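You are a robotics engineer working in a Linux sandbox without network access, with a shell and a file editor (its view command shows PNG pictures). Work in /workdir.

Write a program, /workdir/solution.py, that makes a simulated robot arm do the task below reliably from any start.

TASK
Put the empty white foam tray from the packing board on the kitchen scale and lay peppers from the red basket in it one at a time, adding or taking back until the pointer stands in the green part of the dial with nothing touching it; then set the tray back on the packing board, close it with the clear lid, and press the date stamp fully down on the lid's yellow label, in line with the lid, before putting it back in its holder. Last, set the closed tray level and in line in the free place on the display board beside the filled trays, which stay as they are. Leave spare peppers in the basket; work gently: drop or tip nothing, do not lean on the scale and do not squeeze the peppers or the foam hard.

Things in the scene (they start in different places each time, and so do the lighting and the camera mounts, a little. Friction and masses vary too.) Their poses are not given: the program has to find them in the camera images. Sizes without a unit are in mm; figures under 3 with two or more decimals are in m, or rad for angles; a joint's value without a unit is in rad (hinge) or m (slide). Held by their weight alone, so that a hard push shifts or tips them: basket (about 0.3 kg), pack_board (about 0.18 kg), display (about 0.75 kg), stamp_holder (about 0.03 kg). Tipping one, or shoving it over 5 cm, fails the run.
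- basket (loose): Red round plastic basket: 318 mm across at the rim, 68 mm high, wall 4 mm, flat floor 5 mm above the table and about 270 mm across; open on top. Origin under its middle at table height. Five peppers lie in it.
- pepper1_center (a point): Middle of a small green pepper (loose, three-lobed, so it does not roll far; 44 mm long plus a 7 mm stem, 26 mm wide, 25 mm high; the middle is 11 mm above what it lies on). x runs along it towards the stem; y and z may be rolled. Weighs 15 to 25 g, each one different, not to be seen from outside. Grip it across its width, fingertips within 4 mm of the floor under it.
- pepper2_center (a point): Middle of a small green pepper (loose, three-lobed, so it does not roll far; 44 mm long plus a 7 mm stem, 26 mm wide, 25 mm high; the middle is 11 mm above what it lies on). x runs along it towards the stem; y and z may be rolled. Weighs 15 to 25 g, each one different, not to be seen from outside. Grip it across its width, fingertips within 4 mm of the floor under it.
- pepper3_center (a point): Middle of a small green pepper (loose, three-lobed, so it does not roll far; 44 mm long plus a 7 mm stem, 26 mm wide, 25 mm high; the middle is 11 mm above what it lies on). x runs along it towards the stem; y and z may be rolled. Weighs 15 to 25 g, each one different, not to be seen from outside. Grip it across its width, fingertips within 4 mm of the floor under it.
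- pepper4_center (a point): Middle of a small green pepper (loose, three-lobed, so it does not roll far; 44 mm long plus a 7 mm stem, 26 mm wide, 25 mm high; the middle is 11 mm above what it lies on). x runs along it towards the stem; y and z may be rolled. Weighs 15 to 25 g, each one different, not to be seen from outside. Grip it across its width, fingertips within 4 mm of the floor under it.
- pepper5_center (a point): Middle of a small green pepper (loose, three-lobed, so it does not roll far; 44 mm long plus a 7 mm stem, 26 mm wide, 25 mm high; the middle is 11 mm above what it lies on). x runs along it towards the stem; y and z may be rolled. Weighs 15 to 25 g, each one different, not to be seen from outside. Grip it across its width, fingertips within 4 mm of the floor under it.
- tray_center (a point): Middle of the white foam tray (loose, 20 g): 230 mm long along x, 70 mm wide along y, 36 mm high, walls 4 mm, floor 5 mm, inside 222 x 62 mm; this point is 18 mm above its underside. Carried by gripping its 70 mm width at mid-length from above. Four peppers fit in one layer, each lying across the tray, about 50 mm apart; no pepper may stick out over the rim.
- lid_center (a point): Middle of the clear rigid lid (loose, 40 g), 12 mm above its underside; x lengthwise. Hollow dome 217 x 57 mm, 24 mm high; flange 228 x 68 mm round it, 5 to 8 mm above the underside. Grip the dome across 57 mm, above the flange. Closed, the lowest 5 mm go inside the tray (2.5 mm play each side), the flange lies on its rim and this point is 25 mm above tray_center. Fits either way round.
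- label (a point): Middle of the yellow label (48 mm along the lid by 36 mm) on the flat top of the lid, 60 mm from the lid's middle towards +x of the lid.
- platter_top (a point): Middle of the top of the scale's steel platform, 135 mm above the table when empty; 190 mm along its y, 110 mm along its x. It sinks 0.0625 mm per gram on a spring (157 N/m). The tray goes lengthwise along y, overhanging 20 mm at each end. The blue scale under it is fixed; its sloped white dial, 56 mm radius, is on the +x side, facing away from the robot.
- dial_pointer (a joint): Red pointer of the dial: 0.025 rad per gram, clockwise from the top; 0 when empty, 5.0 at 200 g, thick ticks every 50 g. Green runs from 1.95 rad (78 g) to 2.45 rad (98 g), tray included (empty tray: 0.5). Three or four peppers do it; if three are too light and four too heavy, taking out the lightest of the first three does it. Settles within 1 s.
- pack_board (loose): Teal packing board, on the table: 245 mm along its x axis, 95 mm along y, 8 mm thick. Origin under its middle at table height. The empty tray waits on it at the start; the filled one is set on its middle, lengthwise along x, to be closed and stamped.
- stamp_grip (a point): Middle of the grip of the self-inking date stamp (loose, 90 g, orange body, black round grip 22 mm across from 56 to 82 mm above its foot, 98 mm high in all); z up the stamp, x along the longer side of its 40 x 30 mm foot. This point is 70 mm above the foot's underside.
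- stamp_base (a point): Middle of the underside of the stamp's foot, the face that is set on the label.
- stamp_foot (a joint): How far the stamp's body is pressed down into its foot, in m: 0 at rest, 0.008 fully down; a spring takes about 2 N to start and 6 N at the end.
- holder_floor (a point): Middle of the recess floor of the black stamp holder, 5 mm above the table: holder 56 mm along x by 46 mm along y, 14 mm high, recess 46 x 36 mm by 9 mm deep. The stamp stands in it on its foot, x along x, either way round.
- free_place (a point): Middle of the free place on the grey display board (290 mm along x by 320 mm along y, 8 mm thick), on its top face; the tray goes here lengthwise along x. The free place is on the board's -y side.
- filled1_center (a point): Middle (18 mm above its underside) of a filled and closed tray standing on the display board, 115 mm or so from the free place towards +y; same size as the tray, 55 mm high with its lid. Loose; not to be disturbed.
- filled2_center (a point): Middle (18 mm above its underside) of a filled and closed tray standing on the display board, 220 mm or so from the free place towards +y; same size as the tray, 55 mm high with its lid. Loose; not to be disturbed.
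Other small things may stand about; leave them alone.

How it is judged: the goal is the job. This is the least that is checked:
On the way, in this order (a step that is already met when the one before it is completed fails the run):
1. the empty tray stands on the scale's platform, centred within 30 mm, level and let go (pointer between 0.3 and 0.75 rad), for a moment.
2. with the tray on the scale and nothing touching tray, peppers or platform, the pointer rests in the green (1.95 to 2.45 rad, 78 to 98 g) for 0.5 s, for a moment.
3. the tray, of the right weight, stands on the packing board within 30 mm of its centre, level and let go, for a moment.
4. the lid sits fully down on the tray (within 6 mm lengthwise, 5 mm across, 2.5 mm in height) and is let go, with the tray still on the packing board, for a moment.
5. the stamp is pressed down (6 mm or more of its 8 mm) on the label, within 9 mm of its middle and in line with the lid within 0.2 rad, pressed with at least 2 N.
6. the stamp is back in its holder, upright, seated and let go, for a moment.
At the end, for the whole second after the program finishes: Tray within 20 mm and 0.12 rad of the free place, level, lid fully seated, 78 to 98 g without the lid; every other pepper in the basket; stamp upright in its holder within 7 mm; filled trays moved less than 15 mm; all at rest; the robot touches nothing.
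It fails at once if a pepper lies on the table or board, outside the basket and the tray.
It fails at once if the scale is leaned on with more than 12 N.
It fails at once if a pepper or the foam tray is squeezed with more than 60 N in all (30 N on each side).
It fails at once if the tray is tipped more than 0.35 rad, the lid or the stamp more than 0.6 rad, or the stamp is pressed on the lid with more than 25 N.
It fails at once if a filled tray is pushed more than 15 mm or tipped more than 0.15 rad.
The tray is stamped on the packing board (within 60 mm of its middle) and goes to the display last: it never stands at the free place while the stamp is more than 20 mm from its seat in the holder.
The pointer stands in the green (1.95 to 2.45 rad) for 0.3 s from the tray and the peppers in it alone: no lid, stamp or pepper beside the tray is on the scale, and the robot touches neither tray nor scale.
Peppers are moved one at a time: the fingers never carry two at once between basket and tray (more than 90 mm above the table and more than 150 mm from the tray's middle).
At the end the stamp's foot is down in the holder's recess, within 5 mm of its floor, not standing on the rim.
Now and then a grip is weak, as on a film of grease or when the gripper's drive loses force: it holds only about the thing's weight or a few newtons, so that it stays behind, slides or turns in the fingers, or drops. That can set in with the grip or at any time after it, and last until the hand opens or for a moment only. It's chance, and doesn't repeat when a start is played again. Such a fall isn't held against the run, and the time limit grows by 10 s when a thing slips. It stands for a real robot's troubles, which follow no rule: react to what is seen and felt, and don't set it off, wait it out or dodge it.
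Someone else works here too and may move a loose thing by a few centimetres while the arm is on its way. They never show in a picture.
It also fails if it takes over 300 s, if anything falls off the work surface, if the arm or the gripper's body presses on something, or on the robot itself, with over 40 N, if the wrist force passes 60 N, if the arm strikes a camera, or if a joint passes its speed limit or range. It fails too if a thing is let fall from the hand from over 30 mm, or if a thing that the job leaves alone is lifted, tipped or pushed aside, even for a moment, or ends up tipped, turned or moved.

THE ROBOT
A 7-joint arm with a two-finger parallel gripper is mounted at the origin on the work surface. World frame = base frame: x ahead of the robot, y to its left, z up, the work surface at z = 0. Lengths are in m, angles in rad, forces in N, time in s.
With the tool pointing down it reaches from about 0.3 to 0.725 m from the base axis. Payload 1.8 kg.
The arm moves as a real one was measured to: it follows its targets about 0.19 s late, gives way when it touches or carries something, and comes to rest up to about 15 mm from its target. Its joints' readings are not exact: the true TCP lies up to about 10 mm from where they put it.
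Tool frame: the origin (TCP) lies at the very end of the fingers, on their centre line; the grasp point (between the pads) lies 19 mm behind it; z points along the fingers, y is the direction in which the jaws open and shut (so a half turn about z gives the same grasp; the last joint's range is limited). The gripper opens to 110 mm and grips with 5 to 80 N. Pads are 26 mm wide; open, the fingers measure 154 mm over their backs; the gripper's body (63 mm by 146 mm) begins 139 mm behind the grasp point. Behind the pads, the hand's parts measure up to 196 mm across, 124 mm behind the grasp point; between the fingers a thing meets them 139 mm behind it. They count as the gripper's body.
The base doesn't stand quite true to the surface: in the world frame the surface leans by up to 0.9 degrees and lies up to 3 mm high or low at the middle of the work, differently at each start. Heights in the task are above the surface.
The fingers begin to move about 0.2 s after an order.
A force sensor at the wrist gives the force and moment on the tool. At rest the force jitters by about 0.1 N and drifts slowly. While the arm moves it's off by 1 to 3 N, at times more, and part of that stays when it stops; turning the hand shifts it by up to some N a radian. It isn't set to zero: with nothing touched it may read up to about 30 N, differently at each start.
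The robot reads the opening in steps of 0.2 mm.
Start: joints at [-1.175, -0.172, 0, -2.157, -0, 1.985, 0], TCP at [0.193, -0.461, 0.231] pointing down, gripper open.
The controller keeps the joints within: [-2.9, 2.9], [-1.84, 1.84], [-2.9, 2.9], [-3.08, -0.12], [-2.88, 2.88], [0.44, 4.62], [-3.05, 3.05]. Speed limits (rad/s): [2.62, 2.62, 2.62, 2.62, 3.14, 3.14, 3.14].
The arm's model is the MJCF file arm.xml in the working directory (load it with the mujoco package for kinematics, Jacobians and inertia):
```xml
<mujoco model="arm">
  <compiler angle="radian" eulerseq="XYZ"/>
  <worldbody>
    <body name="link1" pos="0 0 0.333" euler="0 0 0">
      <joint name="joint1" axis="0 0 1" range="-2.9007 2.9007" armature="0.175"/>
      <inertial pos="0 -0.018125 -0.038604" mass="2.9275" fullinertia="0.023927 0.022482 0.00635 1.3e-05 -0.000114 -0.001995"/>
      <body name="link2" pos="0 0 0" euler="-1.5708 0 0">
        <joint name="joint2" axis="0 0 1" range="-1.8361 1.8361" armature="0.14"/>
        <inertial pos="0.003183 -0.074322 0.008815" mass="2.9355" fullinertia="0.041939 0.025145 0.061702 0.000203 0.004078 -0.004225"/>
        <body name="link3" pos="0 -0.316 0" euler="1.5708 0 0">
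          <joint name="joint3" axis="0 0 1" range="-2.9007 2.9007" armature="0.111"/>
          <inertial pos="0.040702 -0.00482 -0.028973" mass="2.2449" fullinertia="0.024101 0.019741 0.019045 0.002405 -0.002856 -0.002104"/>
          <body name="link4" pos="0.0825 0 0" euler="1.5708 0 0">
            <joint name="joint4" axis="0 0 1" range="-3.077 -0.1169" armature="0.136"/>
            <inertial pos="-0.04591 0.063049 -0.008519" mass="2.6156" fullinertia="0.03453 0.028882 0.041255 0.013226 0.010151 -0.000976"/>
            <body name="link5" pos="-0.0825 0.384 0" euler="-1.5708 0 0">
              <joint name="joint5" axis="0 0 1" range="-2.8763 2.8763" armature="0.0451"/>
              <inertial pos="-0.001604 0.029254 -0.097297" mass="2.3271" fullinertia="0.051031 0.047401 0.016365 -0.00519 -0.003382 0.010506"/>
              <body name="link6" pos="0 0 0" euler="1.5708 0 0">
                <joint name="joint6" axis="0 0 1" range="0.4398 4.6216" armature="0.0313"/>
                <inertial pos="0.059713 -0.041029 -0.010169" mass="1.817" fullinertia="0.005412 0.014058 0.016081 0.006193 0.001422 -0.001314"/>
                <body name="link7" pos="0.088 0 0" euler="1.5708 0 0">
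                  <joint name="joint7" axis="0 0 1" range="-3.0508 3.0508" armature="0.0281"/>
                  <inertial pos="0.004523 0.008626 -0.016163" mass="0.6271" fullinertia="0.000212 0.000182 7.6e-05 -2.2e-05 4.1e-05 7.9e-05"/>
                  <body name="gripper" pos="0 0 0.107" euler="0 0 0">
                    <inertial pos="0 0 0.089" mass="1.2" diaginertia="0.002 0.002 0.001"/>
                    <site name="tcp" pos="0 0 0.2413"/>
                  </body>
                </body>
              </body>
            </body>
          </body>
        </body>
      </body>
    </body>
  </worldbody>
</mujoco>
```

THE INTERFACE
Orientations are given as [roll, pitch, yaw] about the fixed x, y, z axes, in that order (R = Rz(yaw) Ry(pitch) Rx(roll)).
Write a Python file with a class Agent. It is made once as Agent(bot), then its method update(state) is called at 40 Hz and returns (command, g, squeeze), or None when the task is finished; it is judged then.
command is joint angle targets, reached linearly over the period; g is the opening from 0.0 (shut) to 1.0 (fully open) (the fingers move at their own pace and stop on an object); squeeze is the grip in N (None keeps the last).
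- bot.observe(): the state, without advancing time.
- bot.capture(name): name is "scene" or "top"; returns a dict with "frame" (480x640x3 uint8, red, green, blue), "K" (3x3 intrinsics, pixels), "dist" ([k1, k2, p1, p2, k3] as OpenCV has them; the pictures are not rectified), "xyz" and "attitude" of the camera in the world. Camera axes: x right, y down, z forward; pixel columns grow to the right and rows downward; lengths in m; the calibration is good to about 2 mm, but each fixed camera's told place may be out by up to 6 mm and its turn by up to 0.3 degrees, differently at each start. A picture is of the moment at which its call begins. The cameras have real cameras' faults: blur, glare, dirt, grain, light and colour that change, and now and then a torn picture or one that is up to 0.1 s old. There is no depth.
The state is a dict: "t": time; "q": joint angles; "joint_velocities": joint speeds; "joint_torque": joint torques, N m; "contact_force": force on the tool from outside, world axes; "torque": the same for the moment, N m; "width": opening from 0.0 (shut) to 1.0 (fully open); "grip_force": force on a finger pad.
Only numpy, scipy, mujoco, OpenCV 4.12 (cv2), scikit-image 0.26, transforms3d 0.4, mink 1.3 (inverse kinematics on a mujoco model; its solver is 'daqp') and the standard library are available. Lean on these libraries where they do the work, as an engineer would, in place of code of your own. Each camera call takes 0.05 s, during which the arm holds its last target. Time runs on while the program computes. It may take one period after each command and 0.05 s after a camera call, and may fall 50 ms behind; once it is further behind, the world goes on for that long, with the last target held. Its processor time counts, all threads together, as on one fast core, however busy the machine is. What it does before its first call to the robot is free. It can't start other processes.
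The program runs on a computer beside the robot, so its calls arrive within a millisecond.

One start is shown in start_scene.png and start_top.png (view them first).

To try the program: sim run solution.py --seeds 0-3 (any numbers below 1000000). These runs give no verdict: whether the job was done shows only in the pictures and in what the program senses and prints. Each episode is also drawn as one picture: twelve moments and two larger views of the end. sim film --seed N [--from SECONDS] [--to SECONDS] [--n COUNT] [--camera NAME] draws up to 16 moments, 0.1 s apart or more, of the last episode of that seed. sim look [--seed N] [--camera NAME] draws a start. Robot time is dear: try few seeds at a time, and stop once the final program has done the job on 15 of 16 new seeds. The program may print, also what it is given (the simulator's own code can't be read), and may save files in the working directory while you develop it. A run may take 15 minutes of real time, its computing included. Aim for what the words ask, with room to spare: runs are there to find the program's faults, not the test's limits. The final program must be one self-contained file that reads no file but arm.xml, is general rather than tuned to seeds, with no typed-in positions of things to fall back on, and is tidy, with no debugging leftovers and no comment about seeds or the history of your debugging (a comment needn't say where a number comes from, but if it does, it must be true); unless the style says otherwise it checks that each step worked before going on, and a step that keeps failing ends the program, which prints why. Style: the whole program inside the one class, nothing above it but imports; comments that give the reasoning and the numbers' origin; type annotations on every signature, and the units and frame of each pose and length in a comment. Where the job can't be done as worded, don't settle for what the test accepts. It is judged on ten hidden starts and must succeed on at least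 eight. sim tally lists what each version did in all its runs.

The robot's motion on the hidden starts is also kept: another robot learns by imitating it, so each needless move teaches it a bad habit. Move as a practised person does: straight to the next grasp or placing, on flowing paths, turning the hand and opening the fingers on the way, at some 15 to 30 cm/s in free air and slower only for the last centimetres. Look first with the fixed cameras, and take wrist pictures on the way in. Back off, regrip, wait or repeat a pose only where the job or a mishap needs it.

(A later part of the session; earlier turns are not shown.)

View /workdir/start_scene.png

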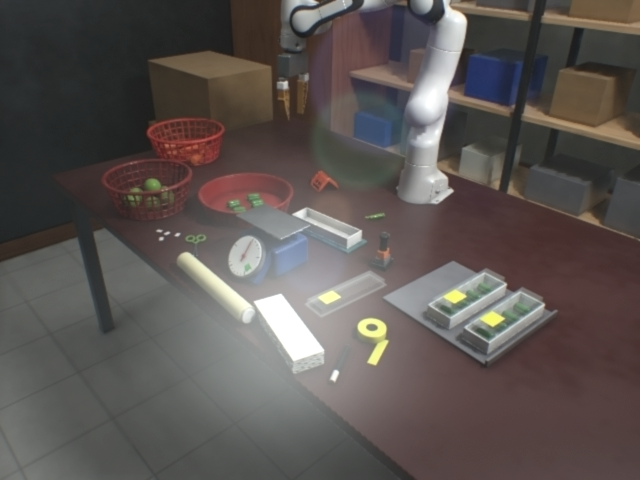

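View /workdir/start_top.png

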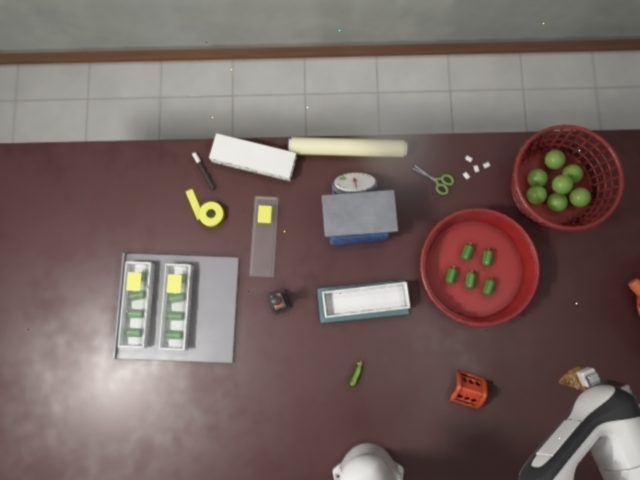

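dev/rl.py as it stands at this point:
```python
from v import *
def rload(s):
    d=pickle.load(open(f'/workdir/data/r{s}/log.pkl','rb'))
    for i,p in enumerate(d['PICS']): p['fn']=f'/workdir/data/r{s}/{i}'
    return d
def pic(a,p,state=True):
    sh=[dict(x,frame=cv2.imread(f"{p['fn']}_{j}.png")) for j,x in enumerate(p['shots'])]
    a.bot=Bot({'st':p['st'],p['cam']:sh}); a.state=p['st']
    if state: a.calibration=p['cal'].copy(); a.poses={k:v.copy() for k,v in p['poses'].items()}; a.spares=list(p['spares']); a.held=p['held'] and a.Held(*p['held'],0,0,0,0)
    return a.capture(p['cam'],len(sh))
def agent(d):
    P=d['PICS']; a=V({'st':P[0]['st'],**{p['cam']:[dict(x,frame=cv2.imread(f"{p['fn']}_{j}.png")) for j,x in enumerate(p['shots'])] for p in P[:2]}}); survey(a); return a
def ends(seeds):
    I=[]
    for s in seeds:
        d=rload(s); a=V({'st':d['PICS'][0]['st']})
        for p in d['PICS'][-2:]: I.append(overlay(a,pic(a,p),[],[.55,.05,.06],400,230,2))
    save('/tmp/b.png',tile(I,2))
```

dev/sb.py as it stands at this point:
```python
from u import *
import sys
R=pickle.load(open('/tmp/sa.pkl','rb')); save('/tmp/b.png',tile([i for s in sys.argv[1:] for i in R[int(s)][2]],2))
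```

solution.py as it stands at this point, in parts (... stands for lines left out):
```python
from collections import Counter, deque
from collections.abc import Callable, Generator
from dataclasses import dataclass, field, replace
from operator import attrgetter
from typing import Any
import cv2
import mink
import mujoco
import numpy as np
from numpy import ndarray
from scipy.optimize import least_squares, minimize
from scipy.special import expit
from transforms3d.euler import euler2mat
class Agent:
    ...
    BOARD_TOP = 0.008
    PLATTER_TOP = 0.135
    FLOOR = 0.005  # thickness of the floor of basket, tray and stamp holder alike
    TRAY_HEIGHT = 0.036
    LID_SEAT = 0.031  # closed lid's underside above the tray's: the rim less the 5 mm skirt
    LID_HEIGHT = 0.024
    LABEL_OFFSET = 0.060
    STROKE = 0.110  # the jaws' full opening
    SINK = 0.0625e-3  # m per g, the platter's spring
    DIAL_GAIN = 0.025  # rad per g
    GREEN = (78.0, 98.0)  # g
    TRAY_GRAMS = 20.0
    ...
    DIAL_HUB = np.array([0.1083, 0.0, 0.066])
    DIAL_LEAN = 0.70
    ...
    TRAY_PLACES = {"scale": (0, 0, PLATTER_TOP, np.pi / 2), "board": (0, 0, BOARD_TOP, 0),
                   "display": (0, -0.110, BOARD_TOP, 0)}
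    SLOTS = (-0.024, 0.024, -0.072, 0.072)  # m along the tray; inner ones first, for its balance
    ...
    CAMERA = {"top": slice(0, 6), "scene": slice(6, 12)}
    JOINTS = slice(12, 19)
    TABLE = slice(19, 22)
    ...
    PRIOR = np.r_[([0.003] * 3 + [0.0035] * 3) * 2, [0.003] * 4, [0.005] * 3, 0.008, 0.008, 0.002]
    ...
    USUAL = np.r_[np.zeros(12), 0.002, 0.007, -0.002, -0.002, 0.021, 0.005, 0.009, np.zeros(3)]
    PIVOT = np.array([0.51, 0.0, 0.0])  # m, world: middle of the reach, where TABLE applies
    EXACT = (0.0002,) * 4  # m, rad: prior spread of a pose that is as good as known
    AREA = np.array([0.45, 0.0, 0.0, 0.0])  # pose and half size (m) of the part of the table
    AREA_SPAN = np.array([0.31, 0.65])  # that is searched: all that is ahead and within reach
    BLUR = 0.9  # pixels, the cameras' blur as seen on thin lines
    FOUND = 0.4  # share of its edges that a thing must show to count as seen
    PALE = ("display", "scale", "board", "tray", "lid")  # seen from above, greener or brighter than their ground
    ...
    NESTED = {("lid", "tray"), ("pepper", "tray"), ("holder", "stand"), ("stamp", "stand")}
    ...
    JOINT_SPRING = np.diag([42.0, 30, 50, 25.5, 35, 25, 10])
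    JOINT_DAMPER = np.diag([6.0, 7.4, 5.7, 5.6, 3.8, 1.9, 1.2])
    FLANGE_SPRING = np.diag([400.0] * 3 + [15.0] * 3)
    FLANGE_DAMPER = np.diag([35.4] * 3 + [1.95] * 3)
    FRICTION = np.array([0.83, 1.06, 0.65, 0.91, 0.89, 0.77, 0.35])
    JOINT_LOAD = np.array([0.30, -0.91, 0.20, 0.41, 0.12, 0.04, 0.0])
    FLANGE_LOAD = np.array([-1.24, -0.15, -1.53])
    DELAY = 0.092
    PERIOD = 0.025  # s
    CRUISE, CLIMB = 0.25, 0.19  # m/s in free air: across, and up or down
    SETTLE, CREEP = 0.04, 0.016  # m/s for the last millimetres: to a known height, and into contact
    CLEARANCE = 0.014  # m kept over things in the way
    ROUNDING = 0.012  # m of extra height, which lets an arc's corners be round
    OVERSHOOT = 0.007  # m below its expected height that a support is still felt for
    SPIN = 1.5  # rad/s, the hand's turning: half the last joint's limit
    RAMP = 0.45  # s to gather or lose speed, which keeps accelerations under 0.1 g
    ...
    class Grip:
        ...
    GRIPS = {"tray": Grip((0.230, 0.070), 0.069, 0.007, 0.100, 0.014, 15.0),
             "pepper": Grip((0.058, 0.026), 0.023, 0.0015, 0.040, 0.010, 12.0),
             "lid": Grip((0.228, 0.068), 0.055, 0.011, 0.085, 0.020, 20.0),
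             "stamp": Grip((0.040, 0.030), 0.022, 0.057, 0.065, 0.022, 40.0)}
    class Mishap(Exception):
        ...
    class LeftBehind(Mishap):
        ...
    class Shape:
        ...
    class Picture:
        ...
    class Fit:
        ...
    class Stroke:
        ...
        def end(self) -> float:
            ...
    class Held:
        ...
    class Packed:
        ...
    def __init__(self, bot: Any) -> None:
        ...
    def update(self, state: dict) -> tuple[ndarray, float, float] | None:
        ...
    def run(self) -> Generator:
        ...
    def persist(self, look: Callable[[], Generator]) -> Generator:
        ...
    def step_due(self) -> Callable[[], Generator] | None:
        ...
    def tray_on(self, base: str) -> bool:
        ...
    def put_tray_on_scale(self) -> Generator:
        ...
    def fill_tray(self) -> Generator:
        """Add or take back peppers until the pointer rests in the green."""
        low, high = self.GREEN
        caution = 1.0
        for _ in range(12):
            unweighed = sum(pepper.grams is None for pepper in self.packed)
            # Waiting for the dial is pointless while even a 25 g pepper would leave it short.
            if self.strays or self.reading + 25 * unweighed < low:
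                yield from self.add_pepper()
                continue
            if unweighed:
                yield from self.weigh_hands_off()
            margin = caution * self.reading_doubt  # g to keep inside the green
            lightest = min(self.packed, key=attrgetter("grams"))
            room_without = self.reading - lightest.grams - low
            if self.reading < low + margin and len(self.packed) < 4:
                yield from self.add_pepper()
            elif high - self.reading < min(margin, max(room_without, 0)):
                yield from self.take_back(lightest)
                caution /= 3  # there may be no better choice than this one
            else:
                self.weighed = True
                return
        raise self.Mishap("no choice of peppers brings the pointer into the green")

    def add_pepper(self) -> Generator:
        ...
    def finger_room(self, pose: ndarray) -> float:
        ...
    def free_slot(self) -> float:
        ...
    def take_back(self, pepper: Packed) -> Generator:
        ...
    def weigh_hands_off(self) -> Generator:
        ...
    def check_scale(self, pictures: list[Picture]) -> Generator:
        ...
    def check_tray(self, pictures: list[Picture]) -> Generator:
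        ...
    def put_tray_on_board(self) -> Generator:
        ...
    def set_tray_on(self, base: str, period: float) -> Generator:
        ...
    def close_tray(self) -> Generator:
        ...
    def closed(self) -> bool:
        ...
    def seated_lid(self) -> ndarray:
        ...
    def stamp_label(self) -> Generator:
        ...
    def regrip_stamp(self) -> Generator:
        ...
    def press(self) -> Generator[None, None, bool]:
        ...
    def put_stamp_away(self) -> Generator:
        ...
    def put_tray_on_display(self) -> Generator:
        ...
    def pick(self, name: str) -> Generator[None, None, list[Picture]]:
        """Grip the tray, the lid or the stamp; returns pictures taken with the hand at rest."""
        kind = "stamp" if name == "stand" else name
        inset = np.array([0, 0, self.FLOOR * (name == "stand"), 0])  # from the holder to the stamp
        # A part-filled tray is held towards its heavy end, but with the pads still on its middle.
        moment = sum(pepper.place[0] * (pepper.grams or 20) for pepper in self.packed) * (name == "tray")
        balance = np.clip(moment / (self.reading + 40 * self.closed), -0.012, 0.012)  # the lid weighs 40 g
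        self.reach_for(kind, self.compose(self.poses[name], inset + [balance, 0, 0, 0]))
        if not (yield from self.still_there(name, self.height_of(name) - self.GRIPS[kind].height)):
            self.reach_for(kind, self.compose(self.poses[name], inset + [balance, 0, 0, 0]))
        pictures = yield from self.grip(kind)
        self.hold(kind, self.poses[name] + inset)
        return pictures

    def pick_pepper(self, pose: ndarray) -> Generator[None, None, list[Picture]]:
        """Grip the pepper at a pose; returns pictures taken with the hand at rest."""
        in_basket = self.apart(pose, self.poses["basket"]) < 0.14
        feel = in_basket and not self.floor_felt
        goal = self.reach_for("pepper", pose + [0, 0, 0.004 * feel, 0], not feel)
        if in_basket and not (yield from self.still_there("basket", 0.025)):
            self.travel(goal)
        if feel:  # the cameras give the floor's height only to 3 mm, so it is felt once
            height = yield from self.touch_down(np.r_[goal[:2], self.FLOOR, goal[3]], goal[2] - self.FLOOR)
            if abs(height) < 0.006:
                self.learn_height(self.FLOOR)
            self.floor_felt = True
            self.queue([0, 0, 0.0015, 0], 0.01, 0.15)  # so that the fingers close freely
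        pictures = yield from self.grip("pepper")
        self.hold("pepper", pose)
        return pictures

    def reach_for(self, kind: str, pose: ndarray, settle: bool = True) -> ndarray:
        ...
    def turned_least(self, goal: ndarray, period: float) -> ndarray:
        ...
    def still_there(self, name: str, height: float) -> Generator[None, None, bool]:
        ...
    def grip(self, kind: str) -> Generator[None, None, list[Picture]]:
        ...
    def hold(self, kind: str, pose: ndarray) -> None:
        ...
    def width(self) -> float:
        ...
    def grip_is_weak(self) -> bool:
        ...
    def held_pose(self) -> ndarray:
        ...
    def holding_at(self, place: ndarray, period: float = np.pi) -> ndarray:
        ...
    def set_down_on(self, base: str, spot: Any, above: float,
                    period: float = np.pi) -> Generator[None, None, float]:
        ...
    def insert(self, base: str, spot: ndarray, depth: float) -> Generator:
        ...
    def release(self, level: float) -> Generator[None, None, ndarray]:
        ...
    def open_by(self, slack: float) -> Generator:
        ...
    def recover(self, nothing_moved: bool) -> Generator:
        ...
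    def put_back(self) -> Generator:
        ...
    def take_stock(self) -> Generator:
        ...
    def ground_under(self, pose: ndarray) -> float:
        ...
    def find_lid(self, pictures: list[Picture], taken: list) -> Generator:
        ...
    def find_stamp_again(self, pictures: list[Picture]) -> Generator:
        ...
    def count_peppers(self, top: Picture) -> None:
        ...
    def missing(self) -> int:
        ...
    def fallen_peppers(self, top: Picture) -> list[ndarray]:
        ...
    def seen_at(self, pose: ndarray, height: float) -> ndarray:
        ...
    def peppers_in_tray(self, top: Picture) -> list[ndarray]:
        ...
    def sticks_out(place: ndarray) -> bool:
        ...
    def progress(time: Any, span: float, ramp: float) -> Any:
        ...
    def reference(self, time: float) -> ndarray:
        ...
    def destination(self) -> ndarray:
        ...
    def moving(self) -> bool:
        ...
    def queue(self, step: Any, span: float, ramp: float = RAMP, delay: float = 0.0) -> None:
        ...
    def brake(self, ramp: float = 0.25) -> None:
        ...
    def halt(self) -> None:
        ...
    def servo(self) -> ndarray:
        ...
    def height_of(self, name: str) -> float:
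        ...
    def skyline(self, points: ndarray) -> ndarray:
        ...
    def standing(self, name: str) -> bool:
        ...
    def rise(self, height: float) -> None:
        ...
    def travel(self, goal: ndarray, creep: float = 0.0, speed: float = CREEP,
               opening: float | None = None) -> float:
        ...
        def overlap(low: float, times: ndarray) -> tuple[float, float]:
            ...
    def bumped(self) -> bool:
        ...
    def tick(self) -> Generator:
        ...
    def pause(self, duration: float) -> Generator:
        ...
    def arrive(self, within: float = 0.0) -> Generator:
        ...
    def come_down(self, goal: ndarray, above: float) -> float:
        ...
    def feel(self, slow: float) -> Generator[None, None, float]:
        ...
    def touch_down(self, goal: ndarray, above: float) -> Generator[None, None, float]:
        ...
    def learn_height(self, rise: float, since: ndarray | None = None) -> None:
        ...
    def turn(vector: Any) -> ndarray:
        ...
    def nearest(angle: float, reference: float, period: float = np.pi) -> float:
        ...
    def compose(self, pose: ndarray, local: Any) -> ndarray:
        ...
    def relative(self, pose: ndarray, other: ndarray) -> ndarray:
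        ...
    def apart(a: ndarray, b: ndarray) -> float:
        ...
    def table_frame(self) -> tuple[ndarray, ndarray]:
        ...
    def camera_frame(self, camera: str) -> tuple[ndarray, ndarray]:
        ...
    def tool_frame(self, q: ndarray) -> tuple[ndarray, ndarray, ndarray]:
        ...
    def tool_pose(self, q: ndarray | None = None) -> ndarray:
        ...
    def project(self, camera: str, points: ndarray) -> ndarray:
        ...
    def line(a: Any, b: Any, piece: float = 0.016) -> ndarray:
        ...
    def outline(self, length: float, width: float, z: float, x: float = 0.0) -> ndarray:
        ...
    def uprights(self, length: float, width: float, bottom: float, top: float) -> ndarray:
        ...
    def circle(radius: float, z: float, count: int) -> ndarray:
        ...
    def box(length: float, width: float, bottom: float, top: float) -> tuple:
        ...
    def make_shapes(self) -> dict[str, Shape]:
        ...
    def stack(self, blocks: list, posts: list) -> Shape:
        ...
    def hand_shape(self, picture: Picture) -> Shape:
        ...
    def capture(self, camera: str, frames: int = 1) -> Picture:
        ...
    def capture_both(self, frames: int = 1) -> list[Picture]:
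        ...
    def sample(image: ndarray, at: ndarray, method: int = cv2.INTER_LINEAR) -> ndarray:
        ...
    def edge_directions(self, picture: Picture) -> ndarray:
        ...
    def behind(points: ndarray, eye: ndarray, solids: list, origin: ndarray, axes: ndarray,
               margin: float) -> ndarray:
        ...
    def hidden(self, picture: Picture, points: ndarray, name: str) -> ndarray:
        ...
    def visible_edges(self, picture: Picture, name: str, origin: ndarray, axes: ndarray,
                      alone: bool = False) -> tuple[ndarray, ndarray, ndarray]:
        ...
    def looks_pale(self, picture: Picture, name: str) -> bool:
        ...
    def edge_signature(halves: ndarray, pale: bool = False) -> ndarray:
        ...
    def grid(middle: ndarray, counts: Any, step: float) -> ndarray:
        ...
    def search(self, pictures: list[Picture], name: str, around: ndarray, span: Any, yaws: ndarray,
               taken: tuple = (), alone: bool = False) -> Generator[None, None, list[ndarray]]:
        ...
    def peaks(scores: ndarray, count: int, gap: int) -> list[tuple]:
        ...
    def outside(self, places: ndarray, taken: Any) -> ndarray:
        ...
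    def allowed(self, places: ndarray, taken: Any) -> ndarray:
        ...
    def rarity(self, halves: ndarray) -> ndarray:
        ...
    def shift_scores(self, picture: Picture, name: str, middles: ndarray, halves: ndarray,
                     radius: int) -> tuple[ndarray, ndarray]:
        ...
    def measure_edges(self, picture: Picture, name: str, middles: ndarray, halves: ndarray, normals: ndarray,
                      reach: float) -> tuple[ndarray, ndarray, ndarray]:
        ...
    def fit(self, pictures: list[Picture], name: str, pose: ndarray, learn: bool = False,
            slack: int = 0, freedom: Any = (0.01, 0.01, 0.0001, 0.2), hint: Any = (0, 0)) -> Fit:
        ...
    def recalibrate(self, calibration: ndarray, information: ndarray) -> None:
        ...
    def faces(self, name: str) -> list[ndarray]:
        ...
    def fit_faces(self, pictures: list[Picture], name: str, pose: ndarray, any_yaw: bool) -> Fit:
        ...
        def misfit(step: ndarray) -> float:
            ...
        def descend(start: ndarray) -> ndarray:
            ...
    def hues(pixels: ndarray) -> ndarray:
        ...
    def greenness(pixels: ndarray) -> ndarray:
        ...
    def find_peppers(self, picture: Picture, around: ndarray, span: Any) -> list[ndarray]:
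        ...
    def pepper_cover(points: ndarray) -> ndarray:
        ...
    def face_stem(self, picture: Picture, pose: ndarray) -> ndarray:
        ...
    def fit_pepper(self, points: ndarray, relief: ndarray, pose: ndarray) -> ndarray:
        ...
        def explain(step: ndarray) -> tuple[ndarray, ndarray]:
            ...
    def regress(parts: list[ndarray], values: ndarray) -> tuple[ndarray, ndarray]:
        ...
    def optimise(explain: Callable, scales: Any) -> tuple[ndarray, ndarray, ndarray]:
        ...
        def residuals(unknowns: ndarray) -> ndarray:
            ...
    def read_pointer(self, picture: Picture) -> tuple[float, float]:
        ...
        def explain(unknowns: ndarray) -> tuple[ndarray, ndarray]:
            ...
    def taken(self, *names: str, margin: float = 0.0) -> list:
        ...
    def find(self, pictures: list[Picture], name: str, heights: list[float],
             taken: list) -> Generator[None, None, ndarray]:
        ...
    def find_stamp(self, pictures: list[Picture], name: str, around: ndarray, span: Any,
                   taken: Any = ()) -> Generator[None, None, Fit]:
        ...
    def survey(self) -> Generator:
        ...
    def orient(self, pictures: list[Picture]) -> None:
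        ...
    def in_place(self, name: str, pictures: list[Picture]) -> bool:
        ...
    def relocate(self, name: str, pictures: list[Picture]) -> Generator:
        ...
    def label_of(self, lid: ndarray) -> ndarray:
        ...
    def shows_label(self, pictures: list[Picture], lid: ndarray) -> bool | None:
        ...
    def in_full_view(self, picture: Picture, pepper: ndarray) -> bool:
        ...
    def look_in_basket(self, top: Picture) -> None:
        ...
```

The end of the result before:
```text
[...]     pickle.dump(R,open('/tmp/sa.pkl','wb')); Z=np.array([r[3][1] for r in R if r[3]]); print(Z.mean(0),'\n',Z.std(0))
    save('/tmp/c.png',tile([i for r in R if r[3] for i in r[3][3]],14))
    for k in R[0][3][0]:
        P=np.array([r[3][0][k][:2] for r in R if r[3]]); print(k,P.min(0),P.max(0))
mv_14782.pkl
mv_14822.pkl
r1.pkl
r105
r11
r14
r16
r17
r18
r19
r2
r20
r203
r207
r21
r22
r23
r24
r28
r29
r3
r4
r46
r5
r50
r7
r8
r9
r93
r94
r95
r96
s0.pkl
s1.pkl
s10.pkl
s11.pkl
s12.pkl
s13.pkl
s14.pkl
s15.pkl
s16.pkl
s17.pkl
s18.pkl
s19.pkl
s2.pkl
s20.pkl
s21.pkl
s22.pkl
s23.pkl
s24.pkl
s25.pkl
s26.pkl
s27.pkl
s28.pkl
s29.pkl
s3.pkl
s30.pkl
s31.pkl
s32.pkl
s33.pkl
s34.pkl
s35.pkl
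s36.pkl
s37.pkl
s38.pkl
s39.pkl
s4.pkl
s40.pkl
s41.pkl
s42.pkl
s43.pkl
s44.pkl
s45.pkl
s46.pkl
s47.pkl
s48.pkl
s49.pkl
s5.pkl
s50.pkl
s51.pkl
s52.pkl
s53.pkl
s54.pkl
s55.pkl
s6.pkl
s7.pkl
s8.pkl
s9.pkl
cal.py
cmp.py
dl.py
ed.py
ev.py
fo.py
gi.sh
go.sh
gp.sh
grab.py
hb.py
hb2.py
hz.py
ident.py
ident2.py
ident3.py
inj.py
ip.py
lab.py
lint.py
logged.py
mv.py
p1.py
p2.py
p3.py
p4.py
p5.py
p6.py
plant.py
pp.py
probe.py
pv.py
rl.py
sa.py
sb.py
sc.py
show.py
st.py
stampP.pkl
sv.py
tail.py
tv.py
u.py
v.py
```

```bash
cd /workdir/dev && export OMP_NUM_THREADS=1 && cat > dd.py <<'E'
from rl import *
import sys,multiprocessing as mp
def one(s):
    d=rload(s); a=V({'st':d['PICS'][0]['st']}); P=d['PICS']
    f=[pic(a,P[0]),pic(a,P[1])]; a.first={p.camera:p for p in f}; O=[]
    for p in P[2:]:
        if p['why']=='still_there' and len(p['shots'])==1 or p['why']=='add_pepper': continue
        if 'tray' not in p['poses'] or p['poses']['tray'][2]<.05: continue
        c=pic(a,p); r=a.read_pointer(c)
        sc=a.poses['scale']; hub=sc[:3]+a.turn([0,0,sc[3]])@a.DIAL_HUB
        u=a.project(c.camera,hub).astype(int); im=np.ascontiguousarray(crop(c.pixels,u[0]-22,u[1]-20,44,40,4).clip(0,255).astype(np.uint8))
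        cv2.putText(im,'%d@%.0f %.1f %.1f'%(s,p['st']['t'],*r),(2,12),0,.42,(0,0,0),1)
        O.append((p['st']['t'],c.camera,r,im))
    return s,O
if __name__=='__main__':
    R=mp.Pool(4).map(one,list(map(int,sys.argv[1:]))); pickle.dump(R,open('/tmp/dd.pkl','wb'))
    for s,O in R: print(s,' '.join('%s%.1f(%.1f)'%('| t' if c=='top' else 's',*r) for t,c,r,_ in O[:14]))
    I=[o[3] for s,O in R for o in O if o[2][1]>2][:48]
    if I: save('/tmp/b.png',tile(I,8))
E
python dd.py 8 9 11 14 16 17 18 19 20 21 22 23 24 28 29 46 50 105 203 207
```

View /tmp/b.png

```text
8 | t19.9(0.4) s20.5(0.2) | t39.9(0.5) s40.1(0.2) | t59.7(0.8) s57.8(0.2) s79.8(0.3) | t0.0(inf) s80.3(0.2) | t78.4(0.9) s79.8(0.3) | t0.0(inf) s80.1(0.3)
9 | t20.5(0.3) s20.0(0.2) | t36.3(0.5) s34.7(0.2) | t0.0(inf) s56.5(0.2) s76.9(0.3) | t77.6(0.8) s76.9(0.3) s100.5(0.3) | t0.0(inf) s99.8(0.3) | t84.8(0.6) s84.9(0.3)
11 | t0.0(inf) s20.4(0.2) | t19.9(0.3) s20.4(0.2) | t40.9(0.5) s41.0(0.2) | t0.0(inf) s63.1(0.2) s78.6(0.3) | t79.0(0.5) s78.6(0.3) s96.4(0.4) | t0.0(inf) s96.4(0.4)
14 | t20.1(0.2) s0.0(inf) | t37.6(0.4) s0.0(inf) | t0.0(inf) s61.5(0.2) s0.0(inf) | t77.1(0.6) s78.2(0.1) | t76.4(0.7) s0.0(inf) | t100.4(0.3) | t0.0(inf) s0.0(inf)
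16 | t20.4(0.4) s19.8(0.3) | t42.9(0.7) s43.1(0.2) | t0.0(inf) s63.8(0.2) s87.1(0.3) | t0.0(inf) s87.2(0.3)
17 | t20.1(0.3) s20.1(0.2) | t39.0(0.4) s38.7(0.2) | t62.6(0.7) s60.5(0.2) s84.3(0.3) | t0.0(inf) s85.0(0.3)
18 | t19.5(0.2) s20.0(0.2) | t42.1(0.5) s42.6(0.2) | t0.0(inf) s62.4(0.2) s84.7(0.3) | t0.0(inf) s84.5(0.2)
19 | t19.5(0.4) s20.0(0.2) | t34.8(0.5) s35.0(0.2) | t58.2(0.8) s57.7(0.1) s78.1(0.1) | t75.9(0.9) s78.1(0.1) s96.6(0.2) | t0.0(inf) s96.6(0.2)
20 | t20.1(0.4) s19.7(0.2) | t40.7(0.6) s40.7(0.2) | t59.1(0.7) s59.0(0.2) s75.8(0.3) | t74.2(0.9) s75.8(0.3) s95.5(0.4) | t0.0(inf) s95.5(0.4)
21 | t20.3(0.3) s19.9(0.2) | t20.5(0.3) s20.0(0.2) | t20.4(0.3) s20.0(0.2) | t39.9(0.5) s38.8(0.2) | t0.0(inf) s54.3(0.2) | t0.0(inf) s54.2(0.2) | t0.0(inf) s54.3(0.2)
22 | t20.5(0.3) s20.0(0.1) | t42.3(0.5) s41.6(0.1) | t0.0(inf) s64.9(0.1) s82.7(0.1) | t0.0(inf) s82.8(0.1)
23 | t19.8(0.2) s20.2(0.2) | t42.1(0.4) s42.4(0.1) | t64.1(0.5) s61.9(0.1) s78.2(0.1) | t78.6(0.6) s78.3(0.1) s98.0(0.2) | t0.0(inf) s98.1(0.1) | t81.1(0.5) s81.9(0.1)
24 | t20.2(0.3) s20.1(0.2) | t41.4(0.6) s40.8(0.2) | t41.4(0.6) s40.8(0.2) | t66.2(0.6) s64.7(0.1) s86.0(0.3) | t0.0(inf) s86.1(0.3)
28 | t19.8(0.2) s0.0(inf) | t42.1(0.4) s0.0(inf) | t59.8(0.6) s0.0(inf) s0.0(inf) | t82.4(0.7) s0.0(inf) | t0.0(inf) s0.0(inf)
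29 | t19.9(0.4) s0.0(inf) | t46.1(0.7) s0.0(inf) | t64.2(0.6) s0.0(inf) s79.4(0.2) | t0.0(inf) s79.4(0.2)
46 | t20.4(0.4) s20.0(0.2) | t37.1(0.5) s36.6(0.2) | t0.0(inf) s61.0(0.2) s79.9(0.3) | t0.0(inf) s80.8(0.3)
50 | t20.5(0.4) s20.1(0.2) | t20.3(0.4) s20.2(0.2) | t20.5(0.4) s20.1(0.2) | t44.4(0.7) s43.8(0.2) | t0.0(inf) s62.7(0.2) s81.5(0.3) | t0.0(inf) s81.6(0.3)
105 | t21.7(0.4) s20.2(0.2) | t0.0(inf) s35.8(0.2) | t0.0(inf) s58.5(0.2) s82.3(0.2) | t0.0(inf) s82.5(0.2)
203 | t20.5(0.3) s20.1(0.1) | t20.5(0.3) s20.1(0.1) | t20.5(0.3) s20.0(0.1) | t38.7(0.5) s38.0(0.1) | t58.8(0.6) s58.3(0.1) s78.1(0.2) | t75.8(0.6) s78.2(0.2) s93.3(0.2)
207 | t20.2(0.3) s0.0(inf) | t45.7(0.5) s0.0(inf) | t0.0(inf) s0.0(inf) | t0.0(inf) s0.0(inf) | t0.0(inf) s0.0(inf) | t0.0(inf) s0.0(inf) | t0.0(inf) s0.0(inf)
```

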